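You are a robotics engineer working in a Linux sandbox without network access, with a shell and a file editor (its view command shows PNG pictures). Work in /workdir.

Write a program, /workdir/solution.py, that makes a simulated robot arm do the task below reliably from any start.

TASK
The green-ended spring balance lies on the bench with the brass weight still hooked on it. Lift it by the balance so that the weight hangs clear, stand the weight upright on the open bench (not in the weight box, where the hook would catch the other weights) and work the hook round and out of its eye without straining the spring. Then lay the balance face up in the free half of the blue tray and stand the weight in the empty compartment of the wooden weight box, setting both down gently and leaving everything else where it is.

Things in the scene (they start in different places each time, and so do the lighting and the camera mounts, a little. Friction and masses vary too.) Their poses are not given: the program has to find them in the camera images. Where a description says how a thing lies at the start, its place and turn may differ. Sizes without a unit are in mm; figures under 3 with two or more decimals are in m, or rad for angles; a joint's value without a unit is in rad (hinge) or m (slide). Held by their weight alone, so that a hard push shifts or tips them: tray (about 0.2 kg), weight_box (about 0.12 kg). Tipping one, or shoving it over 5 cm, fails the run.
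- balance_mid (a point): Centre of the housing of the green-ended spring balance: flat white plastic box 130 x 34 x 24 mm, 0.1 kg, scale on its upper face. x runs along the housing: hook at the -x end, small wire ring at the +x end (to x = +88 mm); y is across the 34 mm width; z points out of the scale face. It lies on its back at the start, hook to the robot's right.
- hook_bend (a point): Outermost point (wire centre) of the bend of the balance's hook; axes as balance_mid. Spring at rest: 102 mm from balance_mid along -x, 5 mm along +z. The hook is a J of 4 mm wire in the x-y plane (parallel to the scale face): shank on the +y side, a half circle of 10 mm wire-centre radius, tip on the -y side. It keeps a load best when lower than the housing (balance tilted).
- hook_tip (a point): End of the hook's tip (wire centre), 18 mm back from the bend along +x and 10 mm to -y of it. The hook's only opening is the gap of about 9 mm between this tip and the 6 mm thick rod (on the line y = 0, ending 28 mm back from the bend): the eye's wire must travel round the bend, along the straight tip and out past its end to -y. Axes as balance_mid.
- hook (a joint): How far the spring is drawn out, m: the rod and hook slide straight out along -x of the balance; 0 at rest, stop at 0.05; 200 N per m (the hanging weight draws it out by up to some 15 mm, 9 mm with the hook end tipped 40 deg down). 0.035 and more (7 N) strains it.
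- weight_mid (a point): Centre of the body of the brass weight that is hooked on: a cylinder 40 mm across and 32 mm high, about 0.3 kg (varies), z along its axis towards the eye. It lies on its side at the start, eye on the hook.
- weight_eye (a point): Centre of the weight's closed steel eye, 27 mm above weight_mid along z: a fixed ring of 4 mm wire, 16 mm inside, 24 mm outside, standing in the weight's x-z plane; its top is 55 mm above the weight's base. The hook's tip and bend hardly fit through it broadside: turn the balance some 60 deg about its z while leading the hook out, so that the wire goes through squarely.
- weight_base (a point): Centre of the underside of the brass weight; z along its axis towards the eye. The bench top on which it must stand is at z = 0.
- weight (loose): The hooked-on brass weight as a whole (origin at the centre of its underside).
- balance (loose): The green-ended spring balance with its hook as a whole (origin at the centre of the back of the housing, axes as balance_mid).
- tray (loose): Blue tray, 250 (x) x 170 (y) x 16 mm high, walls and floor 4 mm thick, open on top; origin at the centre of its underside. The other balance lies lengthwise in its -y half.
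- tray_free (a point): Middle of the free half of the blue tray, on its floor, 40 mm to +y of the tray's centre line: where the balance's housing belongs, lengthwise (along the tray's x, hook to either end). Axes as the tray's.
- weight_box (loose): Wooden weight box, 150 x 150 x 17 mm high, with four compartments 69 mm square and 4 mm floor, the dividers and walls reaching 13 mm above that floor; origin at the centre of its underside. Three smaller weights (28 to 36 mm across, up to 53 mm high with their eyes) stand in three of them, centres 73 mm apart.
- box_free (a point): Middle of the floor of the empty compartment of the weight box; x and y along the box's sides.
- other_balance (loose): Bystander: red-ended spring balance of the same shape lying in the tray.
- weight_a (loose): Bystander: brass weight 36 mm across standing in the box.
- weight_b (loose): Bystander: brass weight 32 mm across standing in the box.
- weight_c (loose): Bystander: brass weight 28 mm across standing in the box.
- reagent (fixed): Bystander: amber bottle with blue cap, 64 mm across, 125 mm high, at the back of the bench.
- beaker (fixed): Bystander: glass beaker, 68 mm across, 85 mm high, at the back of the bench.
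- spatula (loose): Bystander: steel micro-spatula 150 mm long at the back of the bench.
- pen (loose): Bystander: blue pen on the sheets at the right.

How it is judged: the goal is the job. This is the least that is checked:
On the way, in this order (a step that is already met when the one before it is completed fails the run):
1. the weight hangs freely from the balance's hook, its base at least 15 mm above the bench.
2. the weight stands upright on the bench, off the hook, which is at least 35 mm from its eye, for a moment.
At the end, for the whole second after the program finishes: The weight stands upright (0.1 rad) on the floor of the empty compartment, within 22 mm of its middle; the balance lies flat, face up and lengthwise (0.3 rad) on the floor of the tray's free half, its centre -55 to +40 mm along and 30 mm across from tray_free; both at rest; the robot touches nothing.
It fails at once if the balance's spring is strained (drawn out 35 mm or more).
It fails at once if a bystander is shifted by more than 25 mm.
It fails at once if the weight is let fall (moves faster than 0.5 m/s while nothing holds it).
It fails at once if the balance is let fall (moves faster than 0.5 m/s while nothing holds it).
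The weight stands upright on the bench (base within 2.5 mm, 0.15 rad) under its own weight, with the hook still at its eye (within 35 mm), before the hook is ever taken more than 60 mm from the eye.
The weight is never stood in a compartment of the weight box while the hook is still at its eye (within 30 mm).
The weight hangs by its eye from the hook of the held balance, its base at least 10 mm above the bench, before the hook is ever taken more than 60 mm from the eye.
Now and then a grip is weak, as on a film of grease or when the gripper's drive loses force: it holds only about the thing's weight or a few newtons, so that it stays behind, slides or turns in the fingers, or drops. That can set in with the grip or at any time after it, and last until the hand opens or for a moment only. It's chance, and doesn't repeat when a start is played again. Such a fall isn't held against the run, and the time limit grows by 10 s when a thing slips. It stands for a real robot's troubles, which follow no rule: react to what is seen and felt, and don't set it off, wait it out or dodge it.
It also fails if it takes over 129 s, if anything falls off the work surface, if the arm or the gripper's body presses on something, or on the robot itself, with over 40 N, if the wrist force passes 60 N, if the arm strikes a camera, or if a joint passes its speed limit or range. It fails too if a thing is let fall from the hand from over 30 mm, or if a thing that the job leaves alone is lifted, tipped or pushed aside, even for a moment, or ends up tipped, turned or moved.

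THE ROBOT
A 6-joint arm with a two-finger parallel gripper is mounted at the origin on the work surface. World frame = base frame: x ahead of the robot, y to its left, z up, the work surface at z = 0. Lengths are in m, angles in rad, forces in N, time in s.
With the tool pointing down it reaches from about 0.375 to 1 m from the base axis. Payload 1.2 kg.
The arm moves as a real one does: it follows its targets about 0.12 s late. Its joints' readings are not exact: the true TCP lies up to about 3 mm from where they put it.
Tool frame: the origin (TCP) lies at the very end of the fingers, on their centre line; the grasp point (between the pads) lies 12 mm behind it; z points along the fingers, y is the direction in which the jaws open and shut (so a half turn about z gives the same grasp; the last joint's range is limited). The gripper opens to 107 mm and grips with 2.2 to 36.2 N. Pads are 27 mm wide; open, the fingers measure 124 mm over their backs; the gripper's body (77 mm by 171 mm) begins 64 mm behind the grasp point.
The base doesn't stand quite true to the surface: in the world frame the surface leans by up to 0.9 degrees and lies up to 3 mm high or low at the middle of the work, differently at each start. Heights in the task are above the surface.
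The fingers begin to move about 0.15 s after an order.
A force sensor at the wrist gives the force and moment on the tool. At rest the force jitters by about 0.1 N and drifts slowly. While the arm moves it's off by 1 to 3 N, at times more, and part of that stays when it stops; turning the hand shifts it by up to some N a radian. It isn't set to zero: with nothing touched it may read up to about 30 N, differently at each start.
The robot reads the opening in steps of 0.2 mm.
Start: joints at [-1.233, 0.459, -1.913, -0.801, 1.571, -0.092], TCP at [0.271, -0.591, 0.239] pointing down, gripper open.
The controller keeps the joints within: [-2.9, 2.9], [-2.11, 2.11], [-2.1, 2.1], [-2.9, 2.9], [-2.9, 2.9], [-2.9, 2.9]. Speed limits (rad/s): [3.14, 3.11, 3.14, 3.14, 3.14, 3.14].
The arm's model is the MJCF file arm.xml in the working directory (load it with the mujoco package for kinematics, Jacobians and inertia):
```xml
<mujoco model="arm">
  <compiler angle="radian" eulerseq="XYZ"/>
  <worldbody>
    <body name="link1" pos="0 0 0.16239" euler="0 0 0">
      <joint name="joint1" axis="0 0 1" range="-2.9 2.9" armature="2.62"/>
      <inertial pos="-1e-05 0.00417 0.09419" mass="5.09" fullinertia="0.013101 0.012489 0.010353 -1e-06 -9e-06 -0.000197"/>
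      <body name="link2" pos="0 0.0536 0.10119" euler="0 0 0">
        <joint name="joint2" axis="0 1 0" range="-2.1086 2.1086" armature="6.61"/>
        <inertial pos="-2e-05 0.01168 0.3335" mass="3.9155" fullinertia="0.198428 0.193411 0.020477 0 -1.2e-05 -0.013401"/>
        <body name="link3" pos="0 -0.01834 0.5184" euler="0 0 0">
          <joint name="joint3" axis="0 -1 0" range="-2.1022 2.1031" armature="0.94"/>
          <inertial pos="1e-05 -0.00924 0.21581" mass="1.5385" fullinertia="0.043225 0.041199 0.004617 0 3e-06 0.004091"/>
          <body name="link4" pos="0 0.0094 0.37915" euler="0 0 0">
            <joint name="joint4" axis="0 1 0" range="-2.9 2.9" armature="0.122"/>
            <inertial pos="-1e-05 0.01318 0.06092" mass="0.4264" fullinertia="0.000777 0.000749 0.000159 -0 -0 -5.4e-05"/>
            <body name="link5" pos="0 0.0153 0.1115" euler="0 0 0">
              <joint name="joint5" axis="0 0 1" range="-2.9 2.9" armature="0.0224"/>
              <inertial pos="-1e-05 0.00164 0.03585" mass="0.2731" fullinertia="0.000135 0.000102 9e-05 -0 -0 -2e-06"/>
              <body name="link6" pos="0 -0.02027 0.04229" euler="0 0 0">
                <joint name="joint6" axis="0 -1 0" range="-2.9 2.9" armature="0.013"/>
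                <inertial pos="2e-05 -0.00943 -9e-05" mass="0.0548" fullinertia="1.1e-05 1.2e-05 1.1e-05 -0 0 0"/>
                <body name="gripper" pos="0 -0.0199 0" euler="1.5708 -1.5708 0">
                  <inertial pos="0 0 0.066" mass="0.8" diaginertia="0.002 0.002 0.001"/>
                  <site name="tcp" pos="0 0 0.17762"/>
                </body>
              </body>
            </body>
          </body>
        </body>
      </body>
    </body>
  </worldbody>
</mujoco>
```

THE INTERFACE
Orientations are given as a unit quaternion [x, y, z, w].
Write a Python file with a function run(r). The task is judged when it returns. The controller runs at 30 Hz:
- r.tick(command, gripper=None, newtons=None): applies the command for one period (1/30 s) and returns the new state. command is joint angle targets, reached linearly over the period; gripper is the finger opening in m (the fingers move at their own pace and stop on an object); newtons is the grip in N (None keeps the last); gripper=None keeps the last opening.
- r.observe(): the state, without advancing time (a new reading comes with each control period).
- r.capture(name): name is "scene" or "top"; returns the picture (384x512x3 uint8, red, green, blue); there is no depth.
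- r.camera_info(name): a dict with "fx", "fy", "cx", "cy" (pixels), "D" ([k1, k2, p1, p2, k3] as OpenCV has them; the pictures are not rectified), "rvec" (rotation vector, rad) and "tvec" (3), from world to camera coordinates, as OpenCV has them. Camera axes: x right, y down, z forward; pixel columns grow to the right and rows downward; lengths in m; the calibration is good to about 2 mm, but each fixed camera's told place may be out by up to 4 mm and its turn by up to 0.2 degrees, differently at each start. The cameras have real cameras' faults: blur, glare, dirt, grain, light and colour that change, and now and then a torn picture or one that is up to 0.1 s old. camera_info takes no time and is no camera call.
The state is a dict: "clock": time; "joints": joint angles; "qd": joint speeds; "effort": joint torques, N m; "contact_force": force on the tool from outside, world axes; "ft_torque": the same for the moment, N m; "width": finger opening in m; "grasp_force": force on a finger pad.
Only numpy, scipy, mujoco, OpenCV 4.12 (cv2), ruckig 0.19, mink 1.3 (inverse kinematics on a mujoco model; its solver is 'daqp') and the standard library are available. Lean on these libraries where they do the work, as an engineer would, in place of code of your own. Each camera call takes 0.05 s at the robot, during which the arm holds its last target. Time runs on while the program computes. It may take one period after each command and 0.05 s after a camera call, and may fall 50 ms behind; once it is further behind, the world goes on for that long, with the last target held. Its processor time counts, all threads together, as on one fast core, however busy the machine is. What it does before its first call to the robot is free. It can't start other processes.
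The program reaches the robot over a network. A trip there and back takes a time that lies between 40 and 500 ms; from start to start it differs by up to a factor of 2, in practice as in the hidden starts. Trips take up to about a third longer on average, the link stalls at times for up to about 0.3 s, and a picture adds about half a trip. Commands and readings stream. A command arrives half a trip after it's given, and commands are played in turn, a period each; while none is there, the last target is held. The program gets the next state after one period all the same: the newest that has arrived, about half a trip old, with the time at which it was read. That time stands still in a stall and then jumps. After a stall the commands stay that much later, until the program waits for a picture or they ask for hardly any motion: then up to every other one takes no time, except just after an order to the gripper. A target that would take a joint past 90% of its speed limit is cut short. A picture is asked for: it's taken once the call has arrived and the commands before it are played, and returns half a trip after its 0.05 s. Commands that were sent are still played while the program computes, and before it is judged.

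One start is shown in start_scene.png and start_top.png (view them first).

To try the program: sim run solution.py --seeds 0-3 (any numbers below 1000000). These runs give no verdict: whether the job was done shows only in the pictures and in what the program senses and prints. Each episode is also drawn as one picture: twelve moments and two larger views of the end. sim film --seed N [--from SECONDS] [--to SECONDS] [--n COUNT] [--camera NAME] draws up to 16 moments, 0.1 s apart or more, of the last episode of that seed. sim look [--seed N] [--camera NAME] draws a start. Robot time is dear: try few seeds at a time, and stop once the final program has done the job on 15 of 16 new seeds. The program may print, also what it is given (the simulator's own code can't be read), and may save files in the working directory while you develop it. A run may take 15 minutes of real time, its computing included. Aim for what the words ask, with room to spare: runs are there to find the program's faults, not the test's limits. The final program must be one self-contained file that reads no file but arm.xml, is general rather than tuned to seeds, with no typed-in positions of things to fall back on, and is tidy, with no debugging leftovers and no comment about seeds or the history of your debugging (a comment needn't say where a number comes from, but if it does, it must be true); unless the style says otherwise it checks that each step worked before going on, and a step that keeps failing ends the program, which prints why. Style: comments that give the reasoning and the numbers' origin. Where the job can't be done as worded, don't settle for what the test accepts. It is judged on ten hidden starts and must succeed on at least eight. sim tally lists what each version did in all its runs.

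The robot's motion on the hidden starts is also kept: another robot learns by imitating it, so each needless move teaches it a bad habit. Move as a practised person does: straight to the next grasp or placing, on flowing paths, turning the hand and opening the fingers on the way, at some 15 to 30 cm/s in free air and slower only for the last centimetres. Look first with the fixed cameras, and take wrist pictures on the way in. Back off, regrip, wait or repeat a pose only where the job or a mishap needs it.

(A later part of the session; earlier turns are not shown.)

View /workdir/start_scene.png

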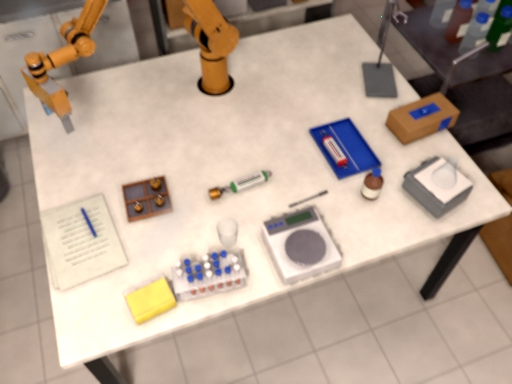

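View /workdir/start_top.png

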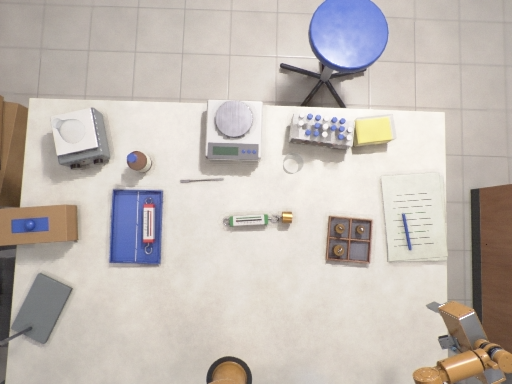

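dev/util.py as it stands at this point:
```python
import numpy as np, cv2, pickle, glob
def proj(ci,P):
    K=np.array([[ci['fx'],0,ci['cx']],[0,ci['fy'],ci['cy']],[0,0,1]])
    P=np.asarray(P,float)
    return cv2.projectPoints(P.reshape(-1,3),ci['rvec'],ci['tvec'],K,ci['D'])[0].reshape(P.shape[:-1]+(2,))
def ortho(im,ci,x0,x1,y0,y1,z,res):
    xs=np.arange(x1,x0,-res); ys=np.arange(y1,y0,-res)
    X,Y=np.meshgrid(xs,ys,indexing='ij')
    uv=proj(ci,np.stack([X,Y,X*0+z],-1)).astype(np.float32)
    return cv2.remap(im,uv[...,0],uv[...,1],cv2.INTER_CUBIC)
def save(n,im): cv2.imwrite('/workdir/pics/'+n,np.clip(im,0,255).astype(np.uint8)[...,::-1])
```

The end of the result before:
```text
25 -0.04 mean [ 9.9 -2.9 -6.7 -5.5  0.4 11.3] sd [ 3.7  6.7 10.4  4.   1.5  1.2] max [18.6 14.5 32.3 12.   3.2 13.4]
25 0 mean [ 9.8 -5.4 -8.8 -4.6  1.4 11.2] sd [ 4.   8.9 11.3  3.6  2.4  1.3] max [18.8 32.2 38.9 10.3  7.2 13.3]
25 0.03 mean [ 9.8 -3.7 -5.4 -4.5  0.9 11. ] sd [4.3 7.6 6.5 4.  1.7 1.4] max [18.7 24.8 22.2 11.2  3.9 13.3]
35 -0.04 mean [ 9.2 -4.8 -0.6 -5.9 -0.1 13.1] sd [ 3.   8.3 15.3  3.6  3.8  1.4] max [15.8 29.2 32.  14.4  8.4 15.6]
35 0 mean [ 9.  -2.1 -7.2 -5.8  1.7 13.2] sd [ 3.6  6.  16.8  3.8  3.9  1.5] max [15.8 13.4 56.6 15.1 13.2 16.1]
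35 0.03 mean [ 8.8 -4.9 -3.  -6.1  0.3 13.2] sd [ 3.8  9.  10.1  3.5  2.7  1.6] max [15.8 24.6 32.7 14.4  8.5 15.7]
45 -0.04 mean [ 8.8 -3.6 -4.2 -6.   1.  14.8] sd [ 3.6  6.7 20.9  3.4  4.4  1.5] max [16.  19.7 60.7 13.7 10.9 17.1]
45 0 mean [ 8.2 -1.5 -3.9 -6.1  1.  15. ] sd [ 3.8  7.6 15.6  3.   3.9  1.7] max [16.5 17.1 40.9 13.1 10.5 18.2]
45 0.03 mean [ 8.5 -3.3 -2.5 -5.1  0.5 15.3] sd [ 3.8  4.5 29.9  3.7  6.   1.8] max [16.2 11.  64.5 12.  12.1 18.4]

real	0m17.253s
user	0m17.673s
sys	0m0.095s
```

```bash
cd /workdir/dev; cat > v2.py <<'E'
from util import *
rows=[]
for f in sorted(glob.glob('/workdir/data/cap_*')):
    d=pickle.load(open(f,'rb'))
    o=ortho(d['im']['top'][0].astype(np.float32),d['info']['top'],.25,.85,-.55,.55,0.015,.0025)
    o=o/np.median(o.reshape(-1,3),0); R,G,B=o.transpose(2,0,1)
    F=[(G-np.maximum(R,B))*1000,(np.minimum(R,G*1.3)-B)*400,(B-np.maximum(R,G))*500,(R-G)*700]
    rows.append(np.hstack(F))
save('a.png',np.dstack([np.vstack(rows)]*3))
E
python v2.py; python - <<'E'
import mujoco,numpy as np
m=mujoco.MjModel.from_xml_path('/workdir/arm.xml');d=mujoco.MjData(m);d.qpos[:]=[-1.233,0.459,-1.913,-0.801,1.571,-0.092];mujoco.mj_forward(m,d);print(d.site_xpos,d.site_xmat.reshape(3,3).round(3))
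E
```

View /workdir/pics/a.png

```text
[[ 0.27111909 -0.59078824  0.23819889]] [[ 0.417 -0.909  0.   ]
 [-0.909 -0.417  0.   ]
 [-0.    -0.    -1.   ]]
```

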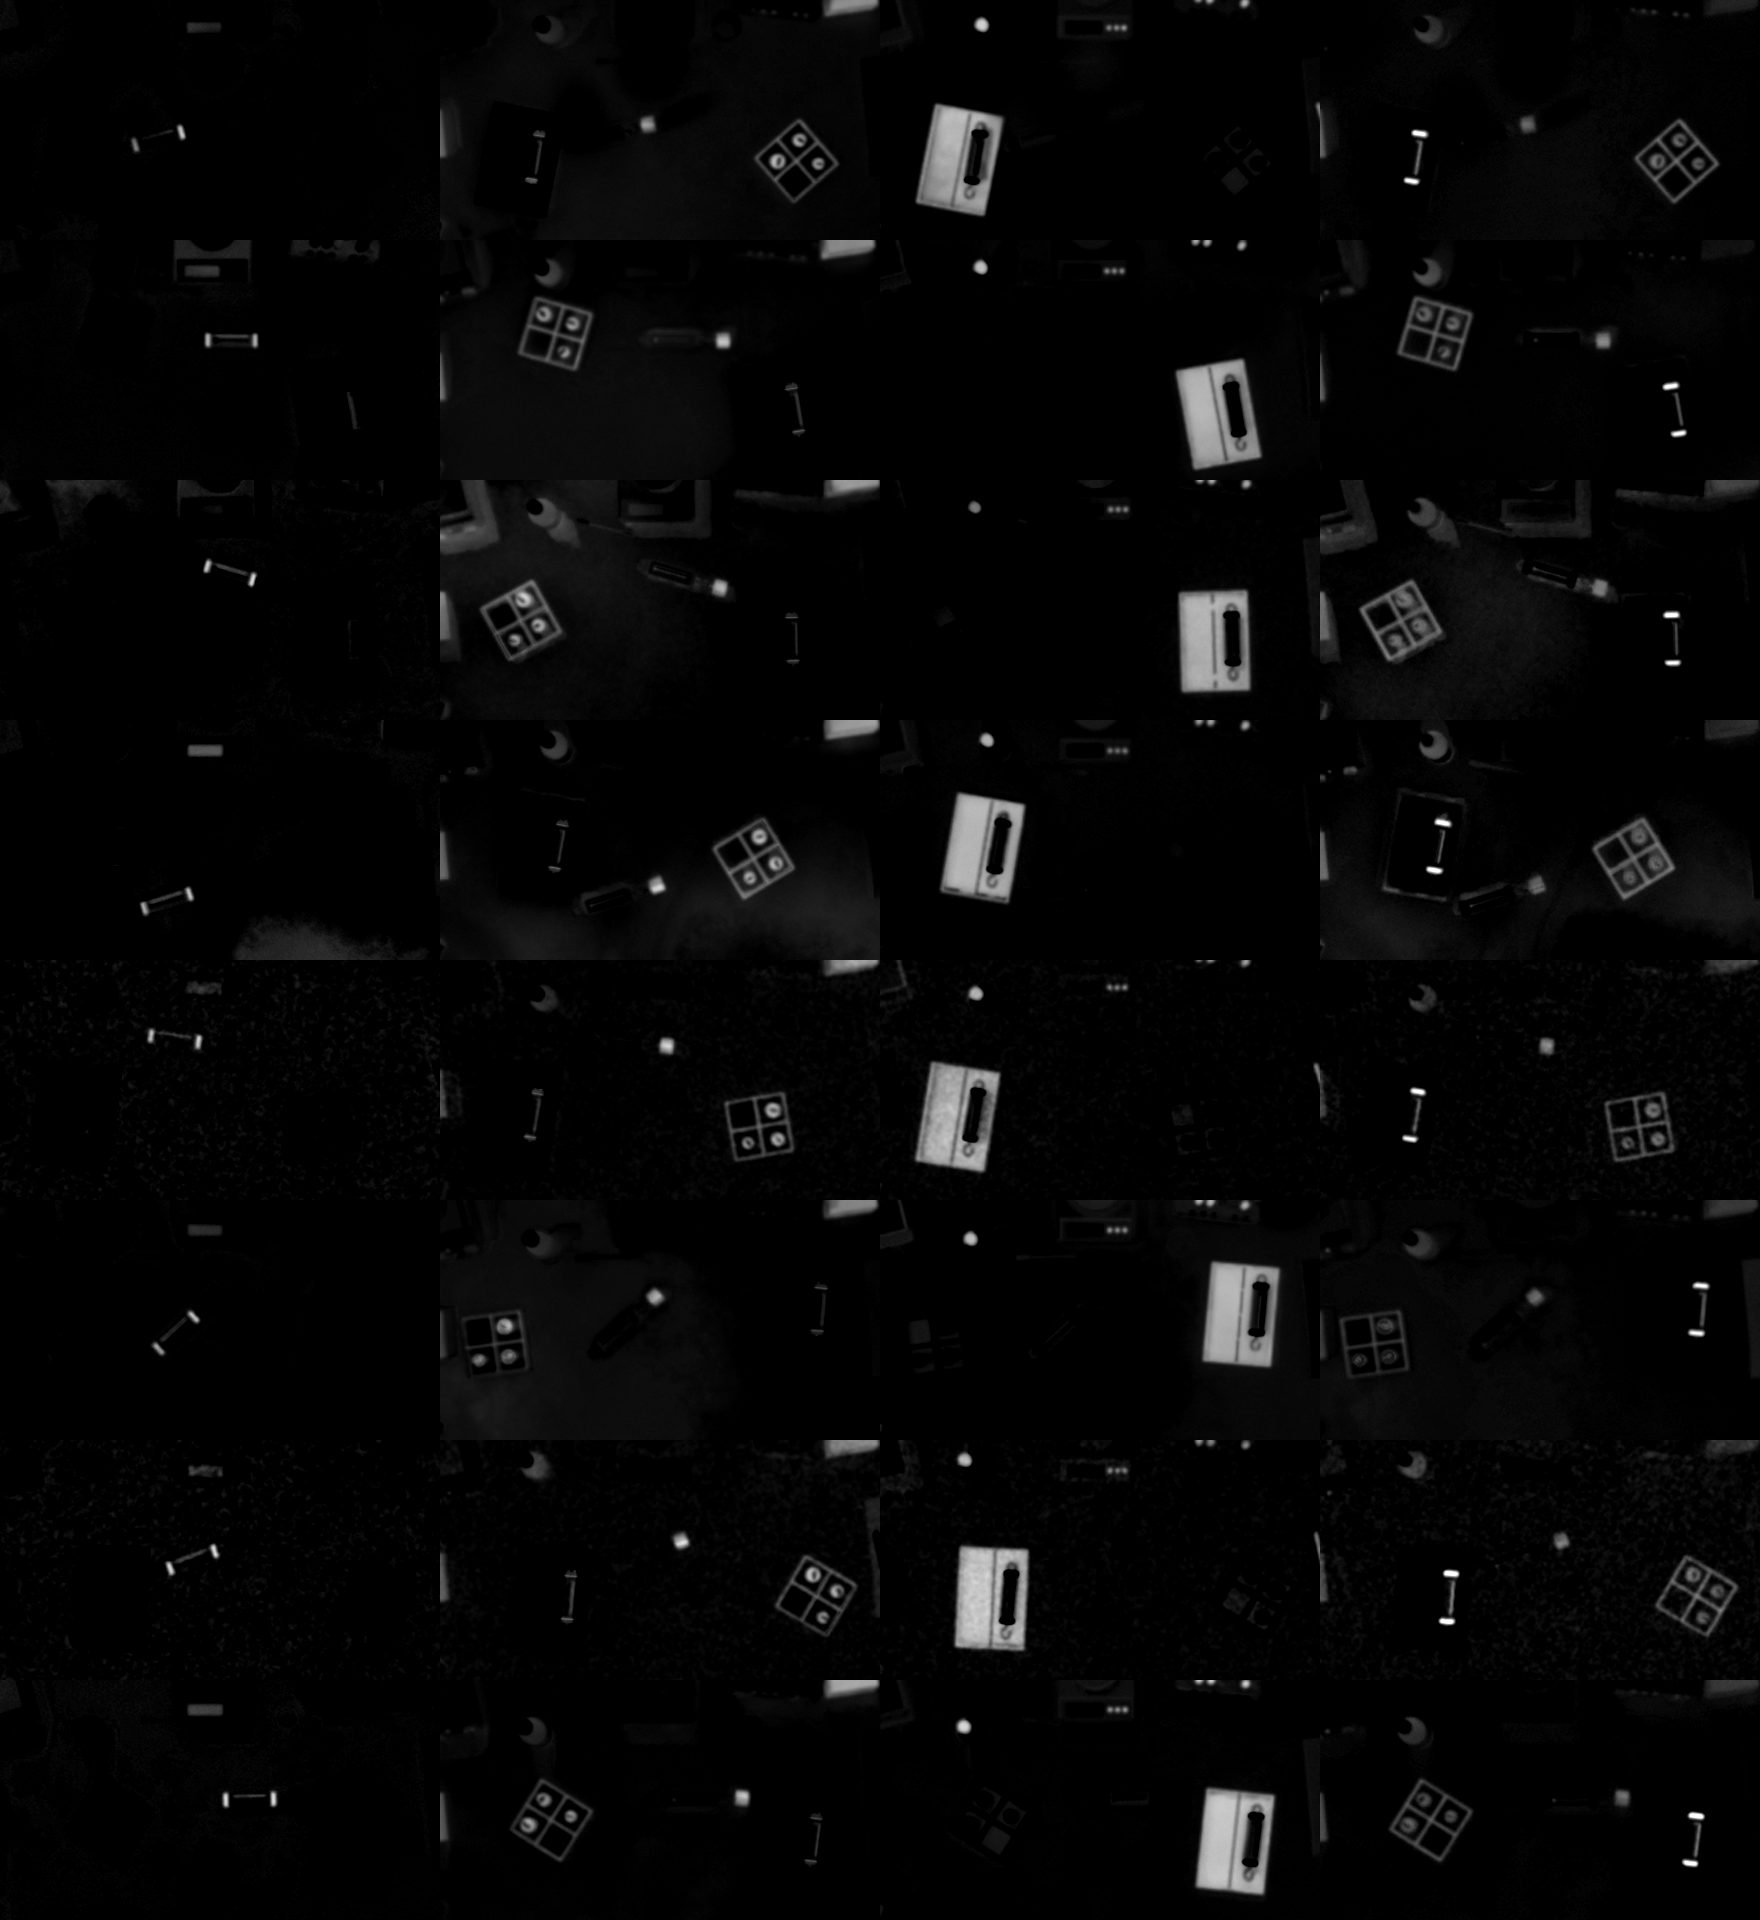

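```bash
cd /workdir/dev; cat > vis.py <<'E'
import cv2
import numpy as np
cv2.setNumThreads(1)
WORK_AREA = (0.22, 0.86, -0.58, 0.58)

def rot2(a):
    return np.array([[np.cos(a), -np.sin(a)], [np.sin(a), np.cos(a)]])

def rect(x, y, half_x, half_y):
    return (abs(x) < half_x) & (abs(y) < half_y)

class Shape:
    CELL = 0.002
    def __init__(self, colour, height, radius, period, paint):
        self.colour, self.height, self.radius, self.period = colour, height, radius, period
        n = round(radius / self.CELL)
        fine = (np.arange(4 * (2 * n + 1)) - (4 * n + 1.5)) * self.CELL / 4
        drawn = paint(*np.meshgrid(fine, fine, indexing="ij")).astype(np.float32)
        self.image = cv2.GaussianBlur(cv2.resize(drawn, None, fx=.25, fy=.25, interpolation=cv2.INTER_AREA), (0, 0), 1.2)
        self.angles = np.arange(0, period, np.radians(6))
        self.turned = [cv2.warpAffine(self.image, cv2.getRotationMatrix2D((n, n), np.degrees(a), 1), self.image.shape)[::2, ::2] for a in self.angles]

BALANCE = Shape("green", 0.022, 0.076, np.pi, lambda x, y: rect(abs(x) - 0.059, y, 0.006, 0.017))
RED_BALANCE = Shape("red", 0.026, 0.076, np.pi, lambda x, y: rect(abs(x) - 0.059, y, 0.006, 0.017))
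TRAY = Shape("blue", 0.012, 0.160, np.pi, lambda x, y: rect(x, y, 0.125, 0.085))
BOX = Shape("wood", 0.015, 0.112, np.pi / 2, lambda x, y: rect(x, y, 0.075, 0.075) & ~rect(abs(x) - 0.0365, abs(y) - 0.0365, 0.0345, 0.0345))
WEIGHT = Shape("brass", 0.026, 0.036, 0.01, lambda x, y: np.hypot(x, y) < 0.020)

class View:
    def __init__(self, picture, info):
        self.info = info
        self.K = np.array([[info["fx"], 0, info["cx"]], [0, info["fy"], info["cy"]], [0, 0, 1]])
        self.R = cv2.Rodrigues(np.asarray(info["rvec"], float))[0]
        self.eye = -self.R.T @ info["tvec"]
        self.rgb = picture.astype(np.float32)
        bench = np.median(self.plan(self.rgb, WORK_AREA, 0, 0.016).reshape(-1, 3), axis=0)
        r, g, b = cv2.split(self.rgb / bench)
        self.colours = {"green": g - np.maximum(r, b), "blue": b - np.maximum(r, g), "red": r - g,
                        "wood": np.minimum(r - g,0.2), "brass": np.minimum(r, 1.3 * g) - b}
    def project(self, points):
        points = np.asarray(points, float)
        uv = cv2.projectPoints(points.reshape(-1, 3), self.info["rvec"], self.info["tvec"], self.K, self.info["D"])[0]
        return uv.reshape(points.shape[:-1] + (2,))
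    def plan(self, image, area, height, cell):
        xs, ys = np.arange(area[0], area[1] + cell / 2, cell), np.arange(area[2], area[3] + cell / 2, cell)
        k=8
        nx,ny=len(xs)//k+3,len(ys)//k+3
        X, Y = np.meshgrid(area[0]+(np.arange(nx)*k+(k-1)/2-k)*cell, area[2]+(np.arange(ny)*k+(k-1)/2-k)*cell, indexing="ij")
        uv = self.project(np.dstack([X, Y, np.full_like(X, height)])).astype(np.float32)
        uv = cv2.resize(uv,None,fx=k,fy=k)[k:k+len(xs),k:k+len(ys)]
        return cv2.remap(image, uv[...,0],uv[...,1], cv2.INTER_LINEAR, borderMode=cv2.BORDER_REPLICATE)
    def find(self, shape, area=WORK_AREA):
        colour = np.maximum(self.colours[shape.colour],0)
        pad = shape.radius
        wide = (area[0] - pad, area[1] + pad, area[2] - pad, area[3] + pad)
        plan = self.plan(colour, wide, shape.height, 2 * Shape.CELL)
        best = (-1,)
        for angle, t in zip(shape.angles, shape.turned):
            score = cv2.matchTemplate(plan, t, cv2.TM_CCOEFF_NORMED) * np.sqrt(np.maximum(cv2.matchTemplate(plan, t, cv2.TM_CCOEFF),0))
            _, top, _, (j, i) = cv2.minMaxLoc(score)
            best = max(best, (top, area[0] + 2 * Shape.CELL * i, area[2] + 2 * Shape.CELL * j, angle))
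        _, x, y, angle = best
        pad+=0.02
        plan = self.plan(colour, (x-pad,x+pad,y-pad,y+pad), shape.height, Shape.CELL)
        n=len(shape.image)//2; m=len(plan)//2
        warp=cv2.getRotationMatrix2D((n,n),np.degrees(angle),1); warp[:,2]+=m-n
        try:
            q,warp=cv2.findTransformECC(shape.image,plan,warp.astype(np.float32),cv2.MOTION_EUCLIDEAN if len(shape.angles)>1 else cv2.MOTION_TRANSLATION,(3,30,1e-4),None,1)
        except cv2.error: return np.array([x,y,angle,0])
        j,i=warp@[n,n,1]-m
        return np.array([x+i*Shape.CELL,y+j*Shape.CELL,np.arctan2(warp[0,1],warp[0,0]),q])
E
cat > v3.py <<'E'
from util import *
from vis import *
import time
np.set_printoptions(precision=1,suppress=True,linewidth=200)
for f in sorted(glob.glob('/workdir/data/cap_*')):
    d=pickle.load(open(f,'rb')); print()
    for nm,sh in dict(bal=BALANCE,red=RED_BALANCE,tray=TRAY,box=BOX).items():
        o={}
        for n in('top','scene'):
            t=time.process_time()
            o[n]=np.array([View(im,d['info'][n]).find(sh,(.3,.76,-.48,.48)) for im in d['im'][n]])*[1e3,1e3,57.3,100]
            t=time.process_time()-t
        print(nm,np.median(o['top'],0),np.ptp(o['top'],axis=0),'scene-top',np.median(o['scene'],0)-np.median(o['top'],0),np.ptp(o['scene'],axis=0),round(t/4,3))
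E
python v3.py
```

```text

bal [504. 152. 108.   0.] [0. 0. 0. 0.] scene-top [-14.   8.   0.   0.] [4. 0. 0. 0.] 0.04
red [460. 308. 168.   0.] [0. 0. 0. 0.] scene-top [-20.   8.   0.   0.] [0. 4. 0. 0.] 0.039
tray [452. 352. 168.   0.] [0. 0. 0. 0.] scene-top [-16.   4.   0.   0.] [4. 0. 0. 0.] 0.051
box [ 448.6 -339.7   41.1   72.4] [0.  0.1 0.2 0.1] scene-top [-10.7   0.2   0.2  -5.1] [0.4 0.5 0.8 3.1] 0.029

bal [599.7 -27.6  89.5  91. ] [0.  0.  0.1 0.5] scene-top [ 11.1  -6.8  -0.4 -11.5] [0.3 0.  0.3 0.4] 0.044
red [ 427.4 -333.5    9.6   95.4] [0.  0.  0.  0.1] scene-top [ 3.9 -5.9 -0.4 -9.9] [0.1 0.1 0.  0.5] 0.04
tray [ 415.7 -295.8   10.4   86.4] [0.  0.  0.  0.1] scene-top [ 6.9 -4.2 -0.3 -1.8] [0.6 0.  0.  0.2] 0.055
box [616.7 263.8  73.   66.9] [0.2 0.1 0.1 0.2] scene-top [  2.3 -40.7   0.7 -44.8] [16.8 37.5  4.  23.4] 0.039

bal [618.5 -23.9  73.5  92.5] [0.1 0.1 0.1 0.6] scene-top [ 3.9 -0.9  0.9  0.3] [0.1 0.1 0.1 1. ] 0.043
red [ 454.5 -327.     1.5   96.1] [0.  0.1 0.1 0.1] scene-top [  5.7  -1.6   0.3 -13.4] [0.1 0.1 0.1 0.5] 0.043
tray [ 447.5 -286.     1.6   87.5] [0.  0.1 0.  0.1] scene-top [ 7.7 -0.4  0.5 -2.6] [0.5 0.1 0.  0.3] 0.052
box [500. 348.  30.   0.] [13.5  7.8 17.  27.4] scene-top [8. 0. 0. 0.] [ 1.2  9.9 18.3 12. ] 0.033

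bal [400. 132. 108.   0.] [0. 0. 0. 0.] scene-top [-8.  4.  0.  0.] [0. 0. 0. 0.] 0.041
red [536. 252. 168.   0.] [0. 0. 0. 0.] scene-top [-8.  4.  0.  0.] [0. 0. 0. 0.] 0.04
tray [532. 296. 168.   0.] [0. 0. 0. 0.] scene-top [-4.  0.  0.  0.] [4. 0. 0. 0.] 0.05
box [ 503.7 -232.6   31.2   64.4] [4.3 0.4 1.  3.7] scene-top [-0.   0.7  0.3 -6. ] [0.6 0.1 0.4 3.7] 0.029

bal [653.6 113.5  81.5  94. ] [0.6 0.4 1.2 1.6] scene-top [-6.7  5.6  1.  -8. ] [0.4 0.2 0.1 4.3] 0.045
red [464. 312. 168.   0.] [0. 0. 0. 0.] scene-top [-8.  4.  6.  0.] [0. 0. 0. 0.] 0.042
tray [460. 356. 168.   0.] [4. 0. 0. 0.] scene-top [-8.  4.  0.  0.] [0. 0. 0. 0.] 0.052
box [ 434.4 -247.1    9.8   64.7] [0.4 0.2 0.3 1.1] scene-top [  1.6   3.1   2.2 -64.7] [231.8 102.1 100.6   0.8] 0.038

bal [520. 112. 132.   0.] [0. 0. 0. 0.] scene-top [-4. -4.  0.  0.] [ 96.7 105.3  84.9  59.7] 0.044
red [ 576. -392.  174.    0.] [0. 0. 0. 0.] scene-top [ 4. -8.  0.  0.] [0. 0. 0. 0.] 0.04
tray [ 564. -352.  174.    0.] [0. 0. 0. 0.] scene-top [ 4. -4.  0.  0.] [0. 0. 0. 0.] 0.053
box [490.5 415.1   8.   68. ] [0.  0.  0.  0.7] scene-top [ -3.5  -4.2   1.3 -18.7] [ 8.3  6.5  2.4 21.3] 0.037

bal [552.  68. 114.   0.] [0. 0. 0. 0.] scene-top [4. 4. 0. 0.] [0. 0. 0. 0.] 0.044
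red [460. 226. 174.   0.] [0. 4. 0. 0.] scene-top [0. 2. 0. 0.] [0. 0. 0. 0.] 0.041
tray [454.8 272.5  -2.8  87.5] [0.5 0.2 0.1 0.2] scene-top [ 3.4  0.8 -0.1 -3.3] [0.2 0.1 0.1 0.1] 0.054
box [ 461.  -390.1   59.6   70.6] [0.2 0.1 0.2 2.5] scene-top [ 14.8   0.6  -0.8 -37.7] [53.1  3.3  4.1 36.4] 0.041

bal [555.2 -70.1  89.1  96.4] [0.1 0.1 0.1 0.2] scene-top [ 3.5  5.3 -1.1 -7.5] [0.7 0.4 0.5 0.3] 0.05
red [ 452. -380.  174.    0.] [0. 0. 0. 0.] scene-top [0. 4. 0. 0.] [0. 0. 0. 0.] 0.041
tray [ 448. -336.  174.    0.] [0. 0. 0. 0.] scene-top [0. 0. 0. 0.] [0. 0. 0. 0.] 0.051
box [500.7 273.8  57.8  71.7] [0.  0.  0.1 0.2] scene-top [-1.9  3.3 -0.2 -9.8] [1.6 2.7 0.3 0.4] 0.031
```

```bash
cd /workdir/dev; python - <<'E'
s=open('vis.py').read()
s=s.replace('''        warp=cv2.getRotationMatrix2D((n,n),np.degrees(angle),1); warp[:,2]+=m-n
''','''        warp=np.array([[1,0,m-n],[0,1,m-n]]); t=cv2.warpAffine(shape.image,cv2.getRotationMatrix2D((n,n),np.degrees(angle),1),shape.image.shape)
''').replace('findTransformECC(shape.image','findTransformECC(t').replace('np.arctan2(warp[0,1],warp[0,0])','angle+np.arctan2(warp[0,1],warp[0,0])')
s=s.replace('''BOX = Shape("wood", 0.015, 0.112, np.pi / 2, lambda x, y: rect(x, y, 0.075, 0.075) & ~rect(abs(x) - 0.0365, abs(y) - 0.0365, 0.0345, 0.0345))''',
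'''BOX = Shape("wood", 0.017, 0.112, 2*np.pi, lambda x, y: 1.0*(rect(x, y, 0.075, 0.075) & ~rect(abs(x) - 0.0365, abs(y) - 0.0365, 0.0345, 0.0345))+0.6*((np.hypot(abs(x)-.0365,abs(y)-.0365)<.016)&((x<0)|(y<0))))''')
s=s.replace('np.minimum(r - g,0.2)','np.minimum(r - g,0.25)')
open('vis.py','w').write(s)
E
python v3.py
cat > exp1.py <<'E'
import sys; sys.path.insert(0,'/workdir/dev')
from vis import *
import mujoco, mink, pickle, time
from scipy.spatial.transform import Rotation as Rot
def mj(u): u=np.clip(u,0,1); return u**3*(10-15*u+6*u*u)
model=mujoco.MjModel.from_xml_path('/workdir/arm.xml')
cfg=mink.Configuration(model); task=mink.FrameTask('tcp','site',1,1)
def RH(p): return Rot.from_euler('ZY',[p[3],-p[4]]).as_matrix()
def run(r):
    log=[];pics=[]
    info={n:r.camera_info(n) for n in('top','scene')}
    def cap(n,tag):
        im=r.capture(n); pics.append((tag,n,im,r.observe(),p.copy())); return im
    s=r.observe(); cfg.update(s['joints']); T=cfg.get_transform_frame_to_world('tcp','site'); R=T.rotation().as_matrix()
    p=np.r_[T.translation(),np.arctan2(R[1,0],R[0,0]),0]
    v=View(cap('top','start'),info['top']); cap('scene','start'); b=v.find(BALANCE)
    yaw=b[2]%np.pi
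    F=np.diag([-1,1,-1.]); p[3]+=np.pi
    off=np.array([-.042+.102,0,-.008-.005])
    p[:3]-=RH(p)@off
    def ik(p):
        task.set_target(mink.SE3.from_rotation_and_translation(mink.SO3.from_matrix(RH(p)@F),p[:3]+RH(p)@off))
        for _ in range(2): cfg.integrate_inplace(mink.solve_ik(cfg,[task],1,'daqp',damping=1e-9),1)
        return cfg.q.copy()
    def play(segs,T,tag,**k):
        nonlocal p
        p0=p.copy()
        for i in range(1,int(T*30)+1):
            p=p0+sum(np.array(d)*mj((i/30-a)/b) for a,b,d in segs)
            q=ik(p); s=r.tick(q,**k); k={}; log.append((tag,p.copy(),q,s))
    g=np.r_[b[:2]+rot2(yaw)@[-.102,0],.017,yaw,0]
    d=g-p
    play([(0,2.8,d*[1,1,0,1,0]),(0.5,2.5,[0,0,d[2]+.05,0,0]),(2.3,1.4,[0,0,-.05,0,0])],4,'reach',gripper=.065)
    play([],1.5,'close',gripper=0,newtons=36)
    th=np.radians(35)
    play([(0,1.4,[0,0,0,0,th]),(0,2,[.53-p[0],0,.075,0,0])],4,'lift')
    for i in range(2): cap('top','hang');cap('scene','hang')
    u=np.array([np.cos(yaw),np.sin(yaw)])
    play([(0,1.4,[0,0,-.038,0,0]),(1.0,1.2,[*(-.007*u),-.011,0,0])],3.5,'down')
    cap('top','stand');cap('scene','stand')
    play([(0,1.5,[*(.006*u),0,0,0]),(0,1.5,[0,0,0,-1.1,0])],2.5,'yaw')
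    cap('top','yaw');cap('scene','yaw')
    R2=rot2(p[3])
    play([(0,1.2,[*(R2@[-.012,.008]),0,0,0]),(.8,1.5,[*(R2@[-.003,.03]),0,0,0])],3,'out')
    cap('top','out');cap('scene','out')
    play([(0,1.2,[0,0,.04,0,0])],2.5,'up')
    cap('top','up');cap('scene','up')
    play([(0,1.5,[*(R2@[.03,.05]),0,0,-th])],2,'level')
    play([(0,1.5,[0,0,.025-p[2],0,0])],2,'pre')
    for i in range(14): play([(0,.2,[0,0,-.001,0,0])],.4,'step')
    play([],1,'open',gripper=.06)
    play([(0,1.5,[0,0,.1,0,0])],2,'away')
    fn=f'/workdir/data/exp_{time.time():.3f}.pkl'; print(fn)
    pickle.dump(dict(log=log,pics=pics,info=info),open(fn,'wb'))
E
cd ..; sim run dev/exp1.py --seeds 1
```

```text

bal [504.5 153.9 105.7  94.7] [0.1 0.  0.1 0.2] scene-top [-14.9   5.5   0.1  -7.9] [2.4 0.9 0.8 3.8] 0.043
red [458.5 308.5 170.4  92.7] [0. 0. 0. 0.] scene-top [-18.8   5.3  -0.2 -10.6] [0.3 0.5 0.5 1.9] 0.043
tray [451.7 352.4 168.9  87.2] [0. 0. 0. 0.] scene-top [-17.2   4.4  -0.2  -2.1] [2.  0.6 0.1 0.7] 0.052
box [ 448.4 -339.7  131.1   87.9] [0.  0.  0.  0.1] scene-top [-10.    0.    0.5 -13.8] [0.8 0.6 0.7 2.6] 0.083

bal [599.7 -27.6  89.5  91. ] [0.  0.  0.  0.5] scene-top [ 11.1  -6.8  -0.4 -11.5] [0.3 0.  0.3 0.4] 0.043
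red [ 427.4 -333.5    9.6   95.6] [0.  0.  0.  0.1] scene-top [ 3.9 -5.9 -0.4 -9.7] [0.1 0.1 0.  0.5] 0.042
tray [ 415.7 -295.8   10.4   86.5] [0.  0.  0.  0.1] scene-top [ 6.9 -4.2 -0.3 -1.8] [0.6 0.  0.  0.2] 0.054
box [616.9 262.6  73.5  84.2] [0.  0.  0.  0.2] scene-top [  5.7  -5.7  -0.5 -20.5] [0.5 0.2 0.  0.3] 0.078

bal [618.5 -23.9  73.5  92.7] [0.1 0.1 0.1 0.6] scene-top [ 3.8 -0.9  0.9  0.4] [0.1 0.1 0.1 1. ] 0.045
red [ 454.5 -327.     1.5   96.1] [0.  0.1 0.1 0.1] scene-top [  5.7  -1.6   0.3 -13.4] [0.1 0.1 0.1 0.5] 0.045
tray [ 447.5 -286.     1.6   87.5] [0.  0.1 0.  0.1] scene-top [ 7.7 -0.4  0.5 -2.6] [0.5 0.1 0.  0.3] 0.057
box [499.5 348.1  29.3  78.5] [0.3 0.1 0.2 0.1] scene-top [  4.4  -1.2  -1.1 -20.3] [14.2  4.8  2.5 12.8] 0.094

bal [398.7 132.6 107.8  91.8] [0.1 0.2 0.  0.5] scene-top [-7.   3.8  0.5 -4.7] [0.2 0.2 0.3 0.9] 0.044
red [534.8 251.7 169.8  95. ] [0.  0.  0.  0.3] scene-top [ -7.5   4.1   0.6 -11.5] [0.1 0.1 0.  0.8] 0.042
tray [532.4 294.3 170.1  87.1] [0.5 0.  0.  0. ] scene-top [-5.9  2.9  0.1 -1.6] [0.8 0.2 0.  0.2] 0.05
box [ 505.6 -232.6   31.2   78.5] [0.2 0.  0.1 0.1] scene-top [ -0.6   0.3   0.9 -11.5] [0.3 0.1 0.  2.5] 0.083

bal [653.5 113.5  81.5  94.2] [0.6 0.4 1.2 1.6] scene-top [-6.7  5.6  0.9 -8.1] [0.5 0.2 0.1 4.3] 0.046
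red [463.6 312.8 170.4  94. ] [0.2 0.4 0.2 0.6] scene-top [ -8.    3.9   0.6 -21. ] [0.  0.1 0.1 0.7] 0.043
tray [458.  357.9 170.8  86.6] [0.6 0.1 0.1 0.4] scene-top [-4.6  3.5 -0.1 -8.8] [0.  0.1 0.  0.2] 0.056
box [ 434.4 -247.4    9.7   87.8] [0.2 0.1 0.1 0.5] scene-top [  7.6   7.5   0.2 -35.9] [0.3 0.1 0.1 0.6] 0.098

bal [518.9 110.1 132.5  95.8] [0.  0.1 0.1 0.2] scene-top [ -3.   -1.6   0.3 -10.6] [1.4 0.8 1.3 2.4] 0.042
red [ 577.1 -392.8  174.5   94. ] [0.  0.  0.  0.1] scene-top [ 3.  -6.4  0.6 -5.3] [0.3 0.3 0.4 1.3] 0.043
tray [ 565.1 -352.4  174.9   87.3] [0. 0. 0. 0.] scene-top [ 4.7 -5.2  0.5 -2.1] [0.4 0.1 0.2 0.3] 0.057
box [491.  414.6   7.8  83.1] [0.1 0.  0.  0.3] scene-top [ -4.4  -2.8  -0.3 -16.2] [0.2 0.7 0.3 0.6] 0.084

bal [552.   69.5 111.5  94.6] [0.8 0.4 0.7 1.3] scene-top [ 3.2  2.4  0.  -8.2] [1.2 0.2 0.6 3. ] 0.046
red [458.4 225.8 175.   93.6] [0.1 0.1 0.1 0.7] scene-top [  0.1   1.4  -0.  -11.3] [0.1 0.2 0.2 0.2] 0.046
tray [454.8 272.5  -2.8  87.5] [0.5 0.2 0.1 0.2] scene-top [ 3.4  0.8 -0.1 -3.3] [0.2 0.1 0.1 0.1] 0.054
box [ 461.2 -389.9   59.4   86.3] [0.2 0.2 0.2 1.9] scene-top [  3.9   1.1  -0.3 -16.4] [0.1 0.2 0.1 0.8] 0.086

bal [552.3 -73.1  91.2  96.7] [0.  0.  0.  0.1] scene-top [ 2.1  3.8  0.2 -6.7] [0.2 0.  0.1 0.1] 0.043
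red [ 452.7 -379.4  172.8   94.3] [0. 0. 0. 0.] scene-top [ -1.1   1.8  -0.2 -12.3] [0.1 0.  0.  0.2] 0.042
tray [ 447.4 -337.1  173.7   88.1] [0.1 0.  0.  0. ] scene-top [ 1.2  2.4 -0.1 -2. ] [0.1 0.  0.  0.1] 0.051
box [500.5 273.5 148.   89.1] [0.  0.  0.  0.1] scene-top [ -1.1   4.6   0.3 -16.7] [0.1 0.1 0.1 0.3] 0.088
seed 1: stopped at 33.72 s: the force at the wrist passed 60 N (33.72 s)
  peaks (forces smoothed over 0.04 s; joint_speed as a share of its limit): {'wrist_N': 60.07, 'joint_speed': 0.54}
seed 1 drawn, picture: /workdir/pics/film_9_1.png
1 run
```

View /workdir/pics/film_9_1.png

```bash
cd /workdir; sim film --seed 1 --from 6 --to 26 --n 12
```

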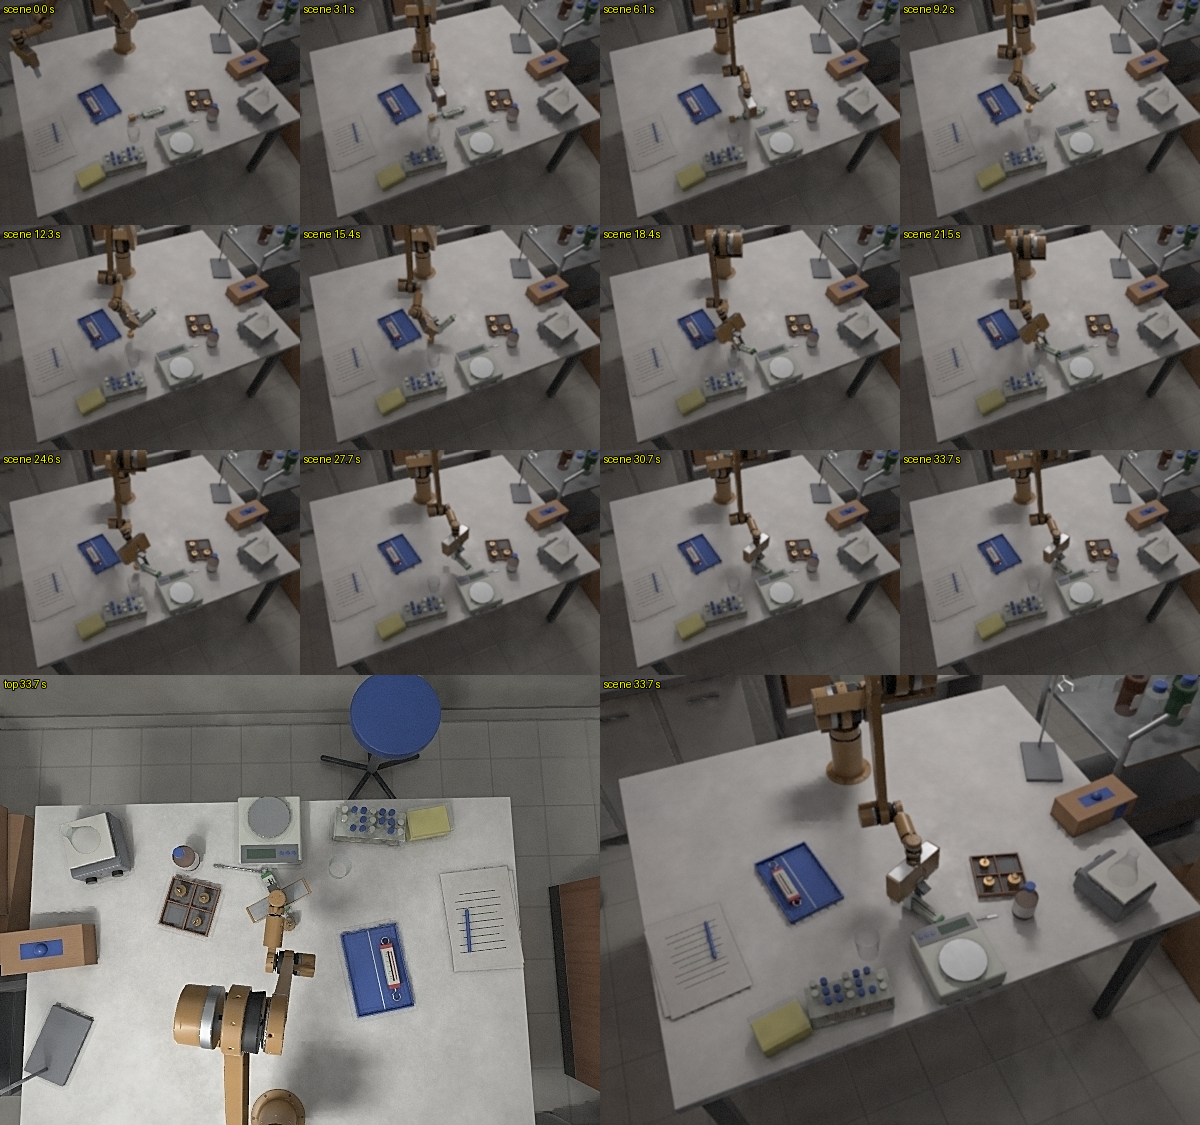

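```text
picture: /workdir/pics/part_0_1.png
```

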